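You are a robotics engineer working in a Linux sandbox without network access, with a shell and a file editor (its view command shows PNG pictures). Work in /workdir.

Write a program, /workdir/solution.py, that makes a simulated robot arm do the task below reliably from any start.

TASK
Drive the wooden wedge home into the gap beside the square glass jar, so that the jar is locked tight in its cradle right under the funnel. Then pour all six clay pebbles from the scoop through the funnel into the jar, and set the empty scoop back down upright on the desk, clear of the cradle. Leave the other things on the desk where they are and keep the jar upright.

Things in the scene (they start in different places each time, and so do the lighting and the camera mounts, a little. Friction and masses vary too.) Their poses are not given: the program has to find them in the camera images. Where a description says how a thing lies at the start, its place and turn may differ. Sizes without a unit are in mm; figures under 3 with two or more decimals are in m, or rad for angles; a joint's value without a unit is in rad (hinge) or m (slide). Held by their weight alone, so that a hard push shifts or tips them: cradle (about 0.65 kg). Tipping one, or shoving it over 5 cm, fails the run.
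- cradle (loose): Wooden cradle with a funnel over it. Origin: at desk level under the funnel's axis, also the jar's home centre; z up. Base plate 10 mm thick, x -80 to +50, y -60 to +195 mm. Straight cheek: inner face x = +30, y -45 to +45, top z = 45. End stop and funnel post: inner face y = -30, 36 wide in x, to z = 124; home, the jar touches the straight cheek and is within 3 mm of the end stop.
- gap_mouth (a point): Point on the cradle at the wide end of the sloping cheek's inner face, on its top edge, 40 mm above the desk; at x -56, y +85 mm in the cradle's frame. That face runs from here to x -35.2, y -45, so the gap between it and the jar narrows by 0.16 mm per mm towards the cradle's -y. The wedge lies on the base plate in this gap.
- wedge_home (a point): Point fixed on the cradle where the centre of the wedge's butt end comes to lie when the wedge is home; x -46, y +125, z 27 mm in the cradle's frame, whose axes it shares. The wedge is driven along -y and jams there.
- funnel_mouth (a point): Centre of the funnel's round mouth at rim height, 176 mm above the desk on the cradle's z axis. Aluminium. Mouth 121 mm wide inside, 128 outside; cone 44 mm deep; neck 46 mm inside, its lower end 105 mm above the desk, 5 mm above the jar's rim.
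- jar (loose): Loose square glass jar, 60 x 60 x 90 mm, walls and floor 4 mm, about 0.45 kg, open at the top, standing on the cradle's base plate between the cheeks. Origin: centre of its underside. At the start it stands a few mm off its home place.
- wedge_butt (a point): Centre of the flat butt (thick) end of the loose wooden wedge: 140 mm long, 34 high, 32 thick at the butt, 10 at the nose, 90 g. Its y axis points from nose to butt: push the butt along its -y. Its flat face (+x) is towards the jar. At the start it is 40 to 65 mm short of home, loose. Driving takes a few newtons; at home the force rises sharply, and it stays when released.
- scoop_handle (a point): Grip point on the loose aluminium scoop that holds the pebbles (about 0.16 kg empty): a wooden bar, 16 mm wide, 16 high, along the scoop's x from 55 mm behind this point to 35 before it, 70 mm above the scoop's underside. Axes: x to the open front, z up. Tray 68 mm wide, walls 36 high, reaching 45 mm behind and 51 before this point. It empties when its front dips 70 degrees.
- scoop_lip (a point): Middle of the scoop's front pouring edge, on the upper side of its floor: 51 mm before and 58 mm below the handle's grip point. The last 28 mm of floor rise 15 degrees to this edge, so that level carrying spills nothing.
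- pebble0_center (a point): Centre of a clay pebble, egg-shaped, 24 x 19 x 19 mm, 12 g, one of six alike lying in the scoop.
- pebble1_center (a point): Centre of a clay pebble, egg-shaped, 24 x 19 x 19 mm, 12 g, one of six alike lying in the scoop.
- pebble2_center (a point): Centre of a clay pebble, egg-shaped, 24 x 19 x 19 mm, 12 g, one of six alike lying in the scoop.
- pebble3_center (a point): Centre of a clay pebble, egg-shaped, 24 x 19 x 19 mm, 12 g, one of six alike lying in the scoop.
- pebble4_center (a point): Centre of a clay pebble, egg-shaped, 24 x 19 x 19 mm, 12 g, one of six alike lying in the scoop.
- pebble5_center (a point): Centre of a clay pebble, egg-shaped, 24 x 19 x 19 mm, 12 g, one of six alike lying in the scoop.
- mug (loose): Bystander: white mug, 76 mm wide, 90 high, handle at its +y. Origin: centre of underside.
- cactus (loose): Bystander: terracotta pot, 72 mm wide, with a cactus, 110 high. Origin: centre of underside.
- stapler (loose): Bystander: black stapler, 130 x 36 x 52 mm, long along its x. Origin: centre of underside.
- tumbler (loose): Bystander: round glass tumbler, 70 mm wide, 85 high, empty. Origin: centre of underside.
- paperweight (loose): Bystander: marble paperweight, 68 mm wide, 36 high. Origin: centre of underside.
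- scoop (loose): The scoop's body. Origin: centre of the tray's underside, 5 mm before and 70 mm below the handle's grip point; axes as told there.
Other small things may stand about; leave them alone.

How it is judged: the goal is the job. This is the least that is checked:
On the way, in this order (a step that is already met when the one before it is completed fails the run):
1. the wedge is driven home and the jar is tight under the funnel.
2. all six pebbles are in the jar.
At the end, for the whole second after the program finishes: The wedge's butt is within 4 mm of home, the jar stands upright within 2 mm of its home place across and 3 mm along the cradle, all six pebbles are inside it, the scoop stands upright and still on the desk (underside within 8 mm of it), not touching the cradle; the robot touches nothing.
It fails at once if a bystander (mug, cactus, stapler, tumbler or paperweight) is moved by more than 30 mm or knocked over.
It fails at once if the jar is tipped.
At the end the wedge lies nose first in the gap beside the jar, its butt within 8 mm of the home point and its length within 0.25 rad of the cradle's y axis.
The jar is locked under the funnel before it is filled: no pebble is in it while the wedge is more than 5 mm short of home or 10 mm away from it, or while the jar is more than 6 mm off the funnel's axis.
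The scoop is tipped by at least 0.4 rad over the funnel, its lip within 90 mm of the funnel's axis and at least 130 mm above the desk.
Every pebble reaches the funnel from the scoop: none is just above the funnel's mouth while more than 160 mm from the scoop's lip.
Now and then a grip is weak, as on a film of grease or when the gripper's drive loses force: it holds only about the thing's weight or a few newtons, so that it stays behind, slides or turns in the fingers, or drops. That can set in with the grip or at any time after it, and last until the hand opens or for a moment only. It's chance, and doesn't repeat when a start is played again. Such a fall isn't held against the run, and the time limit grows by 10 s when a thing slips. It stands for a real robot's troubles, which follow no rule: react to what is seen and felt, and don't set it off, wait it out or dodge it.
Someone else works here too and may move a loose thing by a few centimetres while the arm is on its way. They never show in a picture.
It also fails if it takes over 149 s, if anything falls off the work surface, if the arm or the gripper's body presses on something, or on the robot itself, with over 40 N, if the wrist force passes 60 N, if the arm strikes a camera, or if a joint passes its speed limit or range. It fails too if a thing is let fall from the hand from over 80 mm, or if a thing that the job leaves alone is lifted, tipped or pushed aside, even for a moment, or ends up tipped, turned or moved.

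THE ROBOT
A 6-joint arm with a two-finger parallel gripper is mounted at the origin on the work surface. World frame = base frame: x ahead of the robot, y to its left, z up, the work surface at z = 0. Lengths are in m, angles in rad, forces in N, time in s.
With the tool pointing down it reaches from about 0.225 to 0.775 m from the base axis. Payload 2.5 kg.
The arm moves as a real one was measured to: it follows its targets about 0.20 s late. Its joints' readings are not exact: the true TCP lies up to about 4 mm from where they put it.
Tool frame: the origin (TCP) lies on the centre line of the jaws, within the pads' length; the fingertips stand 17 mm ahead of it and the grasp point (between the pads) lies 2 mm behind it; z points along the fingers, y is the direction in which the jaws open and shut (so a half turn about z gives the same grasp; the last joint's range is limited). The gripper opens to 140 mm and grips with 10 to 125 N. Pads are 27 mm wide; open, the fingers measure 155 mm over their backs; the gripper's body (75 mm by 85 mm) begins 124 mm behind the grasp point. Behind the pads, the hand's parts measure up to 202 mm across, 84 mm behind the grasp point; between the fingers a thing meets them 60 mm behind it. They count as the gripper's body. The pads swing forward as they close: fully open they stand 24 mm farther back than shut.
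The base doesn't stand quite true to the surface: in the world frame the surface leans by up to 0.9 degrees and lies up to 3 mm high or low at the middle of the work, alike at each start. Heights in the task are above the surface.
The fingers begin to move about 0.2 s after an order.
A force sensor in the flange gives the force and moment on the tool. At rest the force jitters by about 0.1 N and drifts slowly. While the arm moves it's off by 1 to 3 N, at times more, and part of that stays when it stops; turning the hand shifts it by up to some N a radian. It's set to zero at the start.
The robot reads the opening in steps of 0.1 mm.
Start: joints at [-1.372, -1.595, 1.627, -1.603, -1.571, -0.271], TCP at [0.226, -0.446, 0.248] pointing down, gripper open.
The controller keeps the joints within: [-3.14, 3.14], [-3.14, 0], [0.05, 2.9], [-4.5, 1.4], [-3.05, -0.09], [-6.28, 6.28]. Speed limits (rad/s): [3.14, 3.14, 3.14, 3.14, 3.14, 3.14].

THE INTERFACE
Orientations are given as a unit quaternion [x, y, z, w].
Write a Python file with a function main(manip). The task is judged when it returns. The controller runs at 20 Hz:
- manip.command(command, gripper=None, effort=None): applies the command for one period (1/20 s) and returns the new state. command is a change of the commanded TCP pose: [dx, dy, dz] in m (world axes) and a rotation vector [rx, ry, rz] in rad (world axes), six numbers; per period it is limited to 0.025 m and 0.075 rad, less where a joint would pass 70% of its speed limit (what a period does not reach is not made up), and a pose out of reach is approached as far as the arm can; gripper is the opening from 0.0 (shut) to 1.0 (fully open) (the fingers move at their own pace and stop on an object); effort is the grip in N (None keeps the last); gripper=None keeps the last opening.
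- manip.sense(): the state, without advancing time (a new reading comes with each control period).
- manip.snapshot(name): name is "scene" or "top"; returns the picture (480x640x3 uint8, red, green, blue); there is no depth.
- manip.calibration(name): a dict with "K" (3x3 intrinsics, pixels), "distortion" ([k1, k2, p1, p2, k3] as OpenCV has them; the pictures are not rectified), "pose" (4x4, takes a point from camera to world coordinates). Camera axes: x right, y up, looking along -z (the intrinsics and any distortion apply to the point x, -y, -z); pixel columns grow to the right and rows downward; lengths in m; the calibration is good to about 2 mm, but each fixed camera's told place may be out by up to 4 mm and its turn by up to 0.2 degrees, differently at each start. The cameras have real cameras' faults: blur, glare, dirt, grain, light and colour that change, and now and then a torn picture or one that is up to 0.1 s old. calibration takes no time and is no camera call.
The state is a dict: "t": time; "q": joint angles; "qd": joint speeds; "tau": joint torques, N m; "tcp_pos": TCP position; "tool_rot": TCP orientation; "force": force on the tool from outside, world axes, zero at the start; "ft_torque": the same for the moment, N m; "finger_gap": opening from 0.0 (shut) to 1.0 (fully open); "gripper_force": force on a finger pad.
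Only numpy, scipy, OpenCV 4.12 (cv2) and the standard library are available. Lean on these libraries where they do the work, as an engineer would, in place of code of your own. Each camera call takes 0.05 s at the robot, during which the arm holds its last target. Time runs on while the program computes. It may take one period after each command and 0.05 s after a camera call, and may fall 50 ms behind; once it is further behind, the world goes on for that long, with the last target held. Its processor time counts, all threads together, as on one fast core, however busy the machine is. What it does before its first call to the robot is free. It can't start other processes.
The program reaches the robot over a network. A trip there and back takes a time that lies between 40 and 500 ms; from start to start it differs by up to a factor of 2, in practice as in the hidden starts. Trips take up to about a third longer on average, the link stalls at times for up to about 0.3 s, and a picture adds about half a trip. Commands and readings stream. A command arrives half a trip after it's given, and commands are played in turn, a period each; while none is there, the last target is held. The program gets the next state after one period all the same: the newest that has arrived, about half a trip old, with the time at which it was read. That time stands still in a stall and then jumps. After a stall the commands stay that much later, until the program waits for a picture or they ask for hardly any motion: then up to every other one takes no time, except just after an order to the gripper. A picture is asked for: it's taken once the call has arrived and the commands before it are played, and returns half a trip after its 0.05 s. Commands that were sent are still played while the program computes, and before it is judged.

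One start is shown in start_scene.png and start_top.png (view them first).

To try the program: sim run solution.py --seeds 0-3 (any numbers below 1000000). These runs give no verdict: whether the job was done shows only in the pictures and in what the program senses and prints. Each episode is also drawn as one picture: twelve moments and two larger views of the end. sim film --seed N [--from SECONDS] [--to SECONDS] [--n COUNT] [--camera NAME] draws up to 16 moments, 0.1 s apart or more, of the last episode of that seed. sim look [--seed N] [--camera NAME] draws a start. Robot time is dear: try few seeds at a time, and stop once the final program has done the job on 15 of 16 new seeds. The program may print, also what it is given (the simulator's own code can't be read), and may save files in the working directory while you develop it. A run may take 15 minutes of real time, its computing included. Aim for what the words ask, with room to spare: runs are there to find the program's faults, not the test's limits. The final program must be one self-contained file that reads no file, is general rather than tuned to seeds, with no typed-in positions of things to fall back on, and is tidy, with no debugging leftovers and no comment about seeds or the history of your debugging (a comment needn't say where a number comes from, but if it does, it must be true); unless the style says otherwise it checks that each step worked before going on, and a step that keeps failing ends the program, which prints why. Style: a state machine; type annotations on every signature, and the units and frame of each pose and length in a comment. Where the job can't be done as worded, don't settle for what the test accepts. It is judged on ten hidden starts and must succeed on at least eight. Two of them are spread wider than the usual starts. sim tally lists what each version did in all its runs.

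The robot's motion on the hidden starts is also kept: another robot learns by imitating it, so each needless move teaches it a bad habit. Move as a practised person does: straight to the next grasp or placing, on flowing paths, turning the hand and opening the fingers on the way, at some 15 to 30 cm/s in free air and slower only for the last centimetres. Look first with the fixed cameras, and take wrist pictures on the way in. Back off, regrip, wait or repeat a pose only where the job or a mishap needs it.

View /workdir/start_scene.png

View /workdir/start_top.png

```bash
cd /workdir; ls -la; sim --help; sim run --help; sim look --help; sim film --help; nproc; python3 -V; python3 -c "import numpy,scipy,cv2;print(numpy.__version__,scipy.__version__,cv2.__version__)"; pip list 2>/dev/null
```

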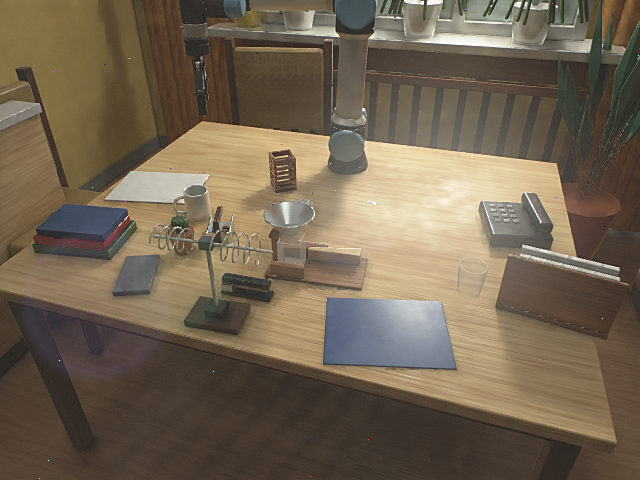

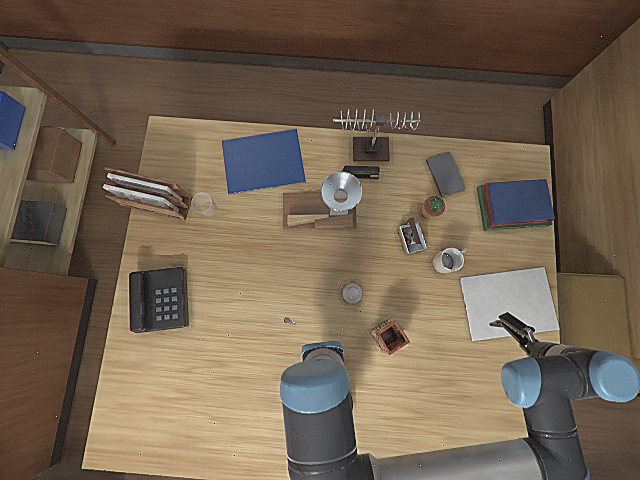

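```text
total 988
drwxr-xr-x  3 agent agent   4096 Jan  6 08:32 .
drwxr-xr-x 23 root  root    4096 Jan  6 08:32 ..
drwxr-xr-x  2 agent agent   4096 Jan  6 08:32 pics
-rw-r--r--  1 agent agent 445122 Jan  1  1970 start_scene.png
-rw-r--r--  1 agent agent 549879 Jan  1  1970 start_top.png
usage: sim [-h] {run,look,film,tally} ...

positional arguments:
  {run,look,film,tally}

options:
  -h, --help            show this help message and exit
usage: sim run [-h] [--seeds SEEDS] [--film] program

positional arguments:
  program

options:
  -h, --help     show this help message and exit
  --seeds SEEDS
  --film
usage: sim look [-h] [--seed SEED] [--camera CAMERA]

options:
  -h, --help       show this help message and exit
  --seed SEED
  --camera CAMERA
usage: sim film [-h] [--seed SEED] [--from START] [--to STOP] [--n N]
                [--camera CAMERA]

options:
  -h, --help       show this help message and exit
  --seed SEED
  --from START
  --to STOP
  --n N
  --camera CAMERA
4
Python 3.13.15
2.3.5 1.16.1 4.12.0
```

```bash
cd /workdir; sim look --seed 1; sim look --seed 1 --camera top; sim look --seed 1 --camera scene; ls pics; sim tally; sim look --seed 1 --camera foo
```

```bash
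cd /workdir; python3 -c "
import cv2
a=cv2.imread('start_top.png')[150:280,270:470];b=cv2.imread('start_scene.png')[180:310,180:380]
cv2.imwrite('z.png',cv2.vconcat([cv2.resize(x,None,fx=6,fy=6,interpolation=cv2.INTER_CUBIC) for x in (a,b)]))"
```

View /workdir/z.png

```text
picture: /workdir/pics/look_1.png
picture: /workdir/pics/look_2.png
picture: /workdir/pics/look_3.png
look_1.png
look_2.png
look_3.png
no runs yet
refused: cameras: scene, top
```

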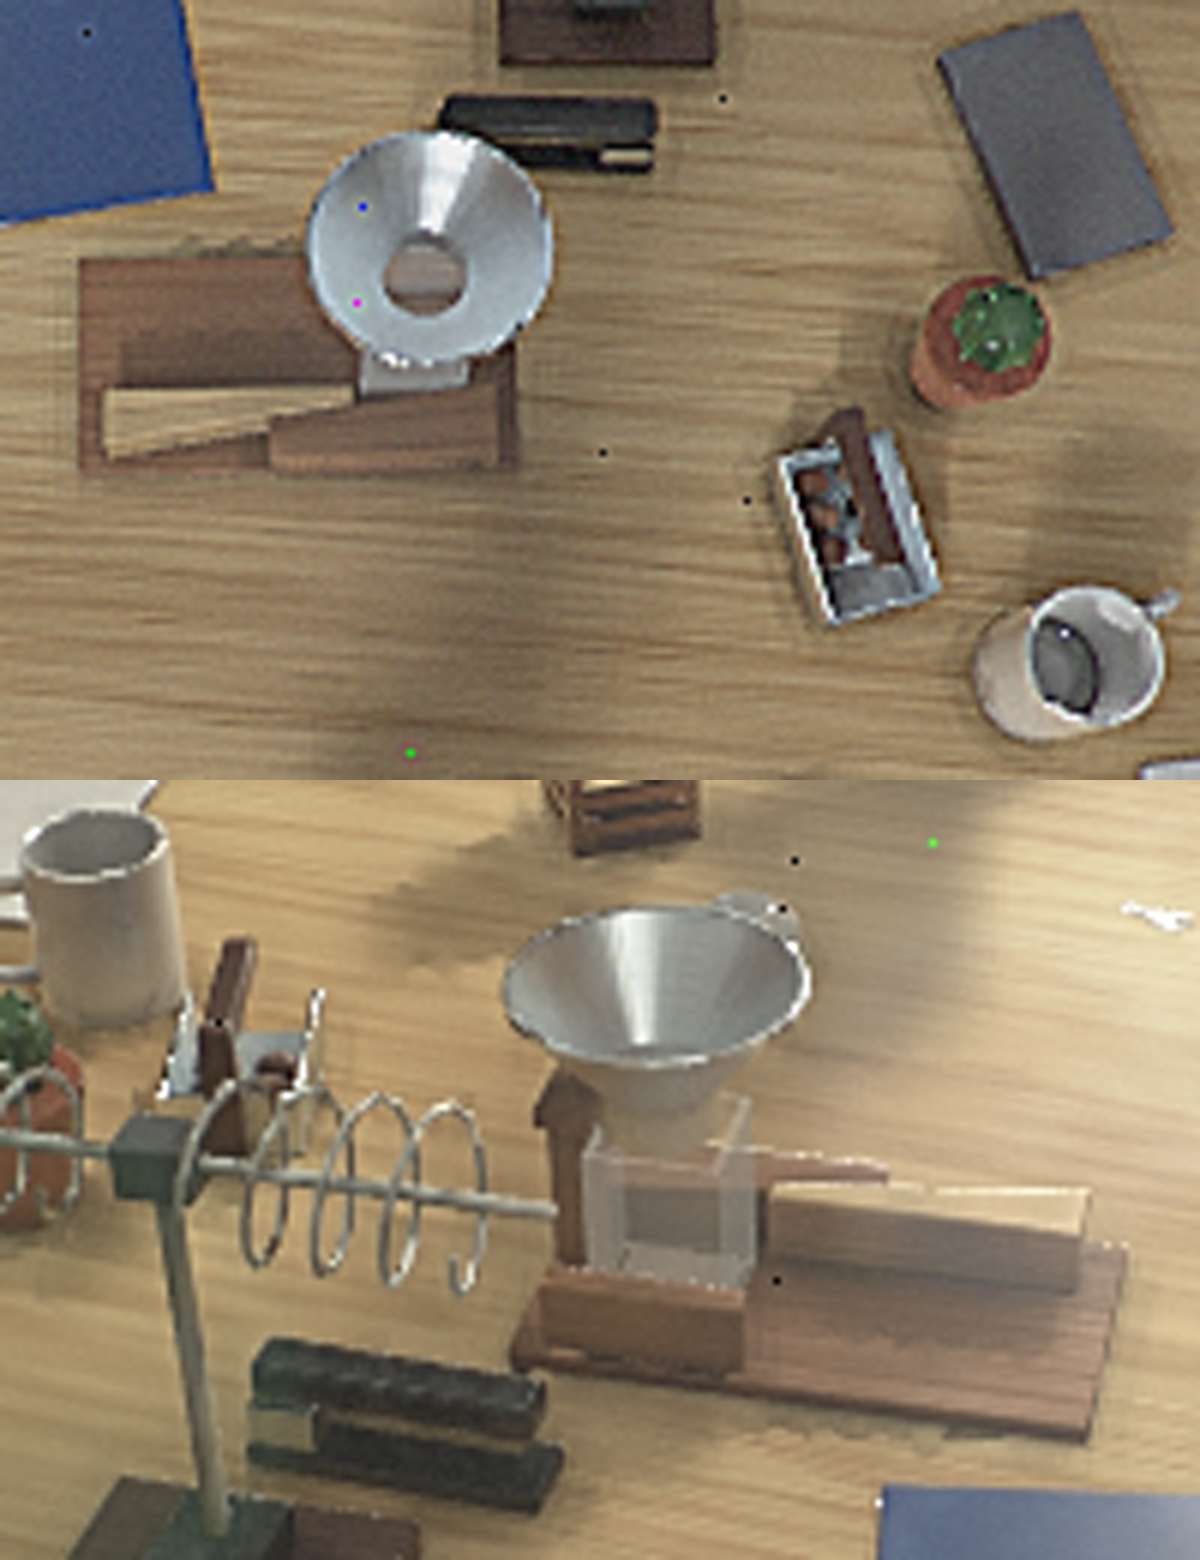

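```bash
cd /workdir; mkdir -p data; cat > grab.py <<'E'
import numpy as np, pickle, time, os
def main(manip):
    s=manip.sense()
    d={'state':s,'cal':{c:manip.calibration(c) for c in('top','scene')},'img':{'top':[],'scene':[]}}
    for i in range(2):
        for c in('top','scene'):
            d['img'][c].append(manip.snapshot(c)); print(c,manip.sense()['t'])
    n=len([f for f in os.listdir('data') if f.endswith('.pkl')])
    pickle.dump(d,open(f'data/g{n:03d}.pkl','wb'))
    print(n,os.getcwd(), s, d['cal'])
E
time sim run grab.py --seeds 0-1; ls data pics
```

```text
seed 0: ran (4.13 s)
  peaks (forces smoothed over 0.04 s; joint_speed as a share of its limit): {'wrist_N': 0.04, 'joint_speed': 0.0}
  printed:
    top 0.5
    scene 1.1917
    top 1.8667
    scene 2.625
    1 /workdir {'t': 0.0, 'q': array([-1.372308, -1.5945  ,  1.6272  , -1.6035  , -1.5708  , -0.271308]), 'qd': array([ 0.00039268, -0.0007451 , -0.00304601,  0.000219  , -0.00242301,
            0.00019233]), 'tau': array([ 1.00314752e-01, -2.28587514e+01, -2.36871804e+01, -2.64956325e+00,
           -4.22670232e-03,  9.31394997e-03]), 'tcp_pos': array([ 0.22635674, -0.44583746,  0.24819886]), 'tool_rot': array([ 8.52263072e-01, -5.23113426e-01, -9.45481315e-08,  2.59562681e-06]), 'force': array([0., 0., 0.]), 'ft_torque': array([-7.17702453e-05, -1.00983028e-03,  6.10856838e-04]), 'gripper_force': 0.0, 'finger_gap': 1.0004285714285712} {'top': {'K': array([[366.73,   0.  , 320.78],
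           [  0.  , 366.79, 231.74],
           [  0.  ,   0.  ,   1.  ]]), 'distortion': array([-3.283e-02,  3.659e-02, -2.300e-04,  3.000e-05, -1.260e-02]), 'pose': array([[-0.022819  ,  0.9726271 , -0.23124838,  0.27334713],
           [-0.99970943, -0.02040199,  0.01283835,  0.06180252],
           [ 0.007769  ,  0.23147414,  0.97281003,  1.23535572],
           [ 0.        ,  0.        ,  0.        ,  1.        ]])}, 'scene': {'K': array([[489.59,   0.  , 316.41],
           [  0.  , 489.59, 217.19],
           [  0.  ,   0.  ,   1.  ]]), 'distortion': array([0., 0., 0., 0., 0.]), 'pose': array([[-0.28822795, -0.52669212,  0.79969998,  1.59711943],
           [ 0.95754678, -0.15385142,  0.24379069,  0.39054131],
           [-0.00536765,  0.83601743,  0.54867663,  0.85231888],
           [ 0.        ,  0.        ,  0.        ,  1.        ]])}}
seed 1: ran (3.35 s)
  peaks (forces smoothed over 0.04 s; joint_speed as a share of its limit): {'wrist_N': 0.04, 'joint_speed': 0.0}
  printed:
    top 0.3417
    scene 0.825
    top 1.3833
    scene 1.875
    0 /workdir {'t': 0.0, 'q': array([-1.372296, -1.5945  ,  1.6272  , -1.6035  , -1.5708  , -0.271296]), 'qd': array([-0.00103916,  0.00026426, -0.00274063,  0.00099458,  0.00156137,
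            0.00199899]), 'tau': array([ 1.05359848e-01, -2.28892590e+01, -2.36756658e+01, -2.64610822e+00,
            2.14819827e-02,  2.16730547e-02]), 'tcp_pos': array([ 0.22636209, -0.44583474,  0.24819886]), 'tool_rot': array([ 8.52263072e-01, -5.23113426e-01, -9.45169839e-08,  2.59562794e-06]), 'force': array([0., 0., 0.]), 'ft_torque': array([0.01170451, 0.00780255, 0.00441039]), 'gripper_force': 0.0, 'finger_gap': 1.0004285714285712} {'top': {'K': array([[366.73,   0.  , 320.78],
           [  0.  , 366.79, 231.74],
           [  0.  ,   0.  ,   1.  ]]), 'distortion': array([-3.283e-02,  3.659e-02, -2.300e-04,  3.000e-05, -1.260e-02]), 'pose': array([[-3.86624444e-02,  9.70350672e-01, -2.38589162e-01,
             2.58162520e-01],
           [-9.99251630e-01, -3.72619746e-02,  1.03790487e-02,
             7.18476070e-02],
           [ 1.18101365e-03,  2.38811888e-01,  9.71065130e-01,
             1.25780095e+00],
           [ 0.00000000e+00,  0.00000000e+00,  0.00000000e+00,
             1.00000000e+00]])}, 'scene': {'K': array([[489.59,   0.  , 316.41],
           [  0.  , 489.59, 217.19],
           [  0.  ,   0.  ,   1.  ]]), 'distortion': array([0., 0., 0., 0., 0.]), 'pose': array([[-0.26318095, -0.5169645 ,  0.81454496,  1.59929284],
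           [ 0.96473752, -0.13738554,  0.22451442,  0.36817665],
           [-0.00415928,  0.84491001,  0.53489231,  0.81609739],
           [ 0.        ,  0.        ,  0.        ,  1.        ]])}}
2 run
data:
g000.pkl
g001.pkl

pics:
look_1.png
look_2.png
look_3.png

real	0m6.964s
user	0m0.020s
sys	0m0.016s
```

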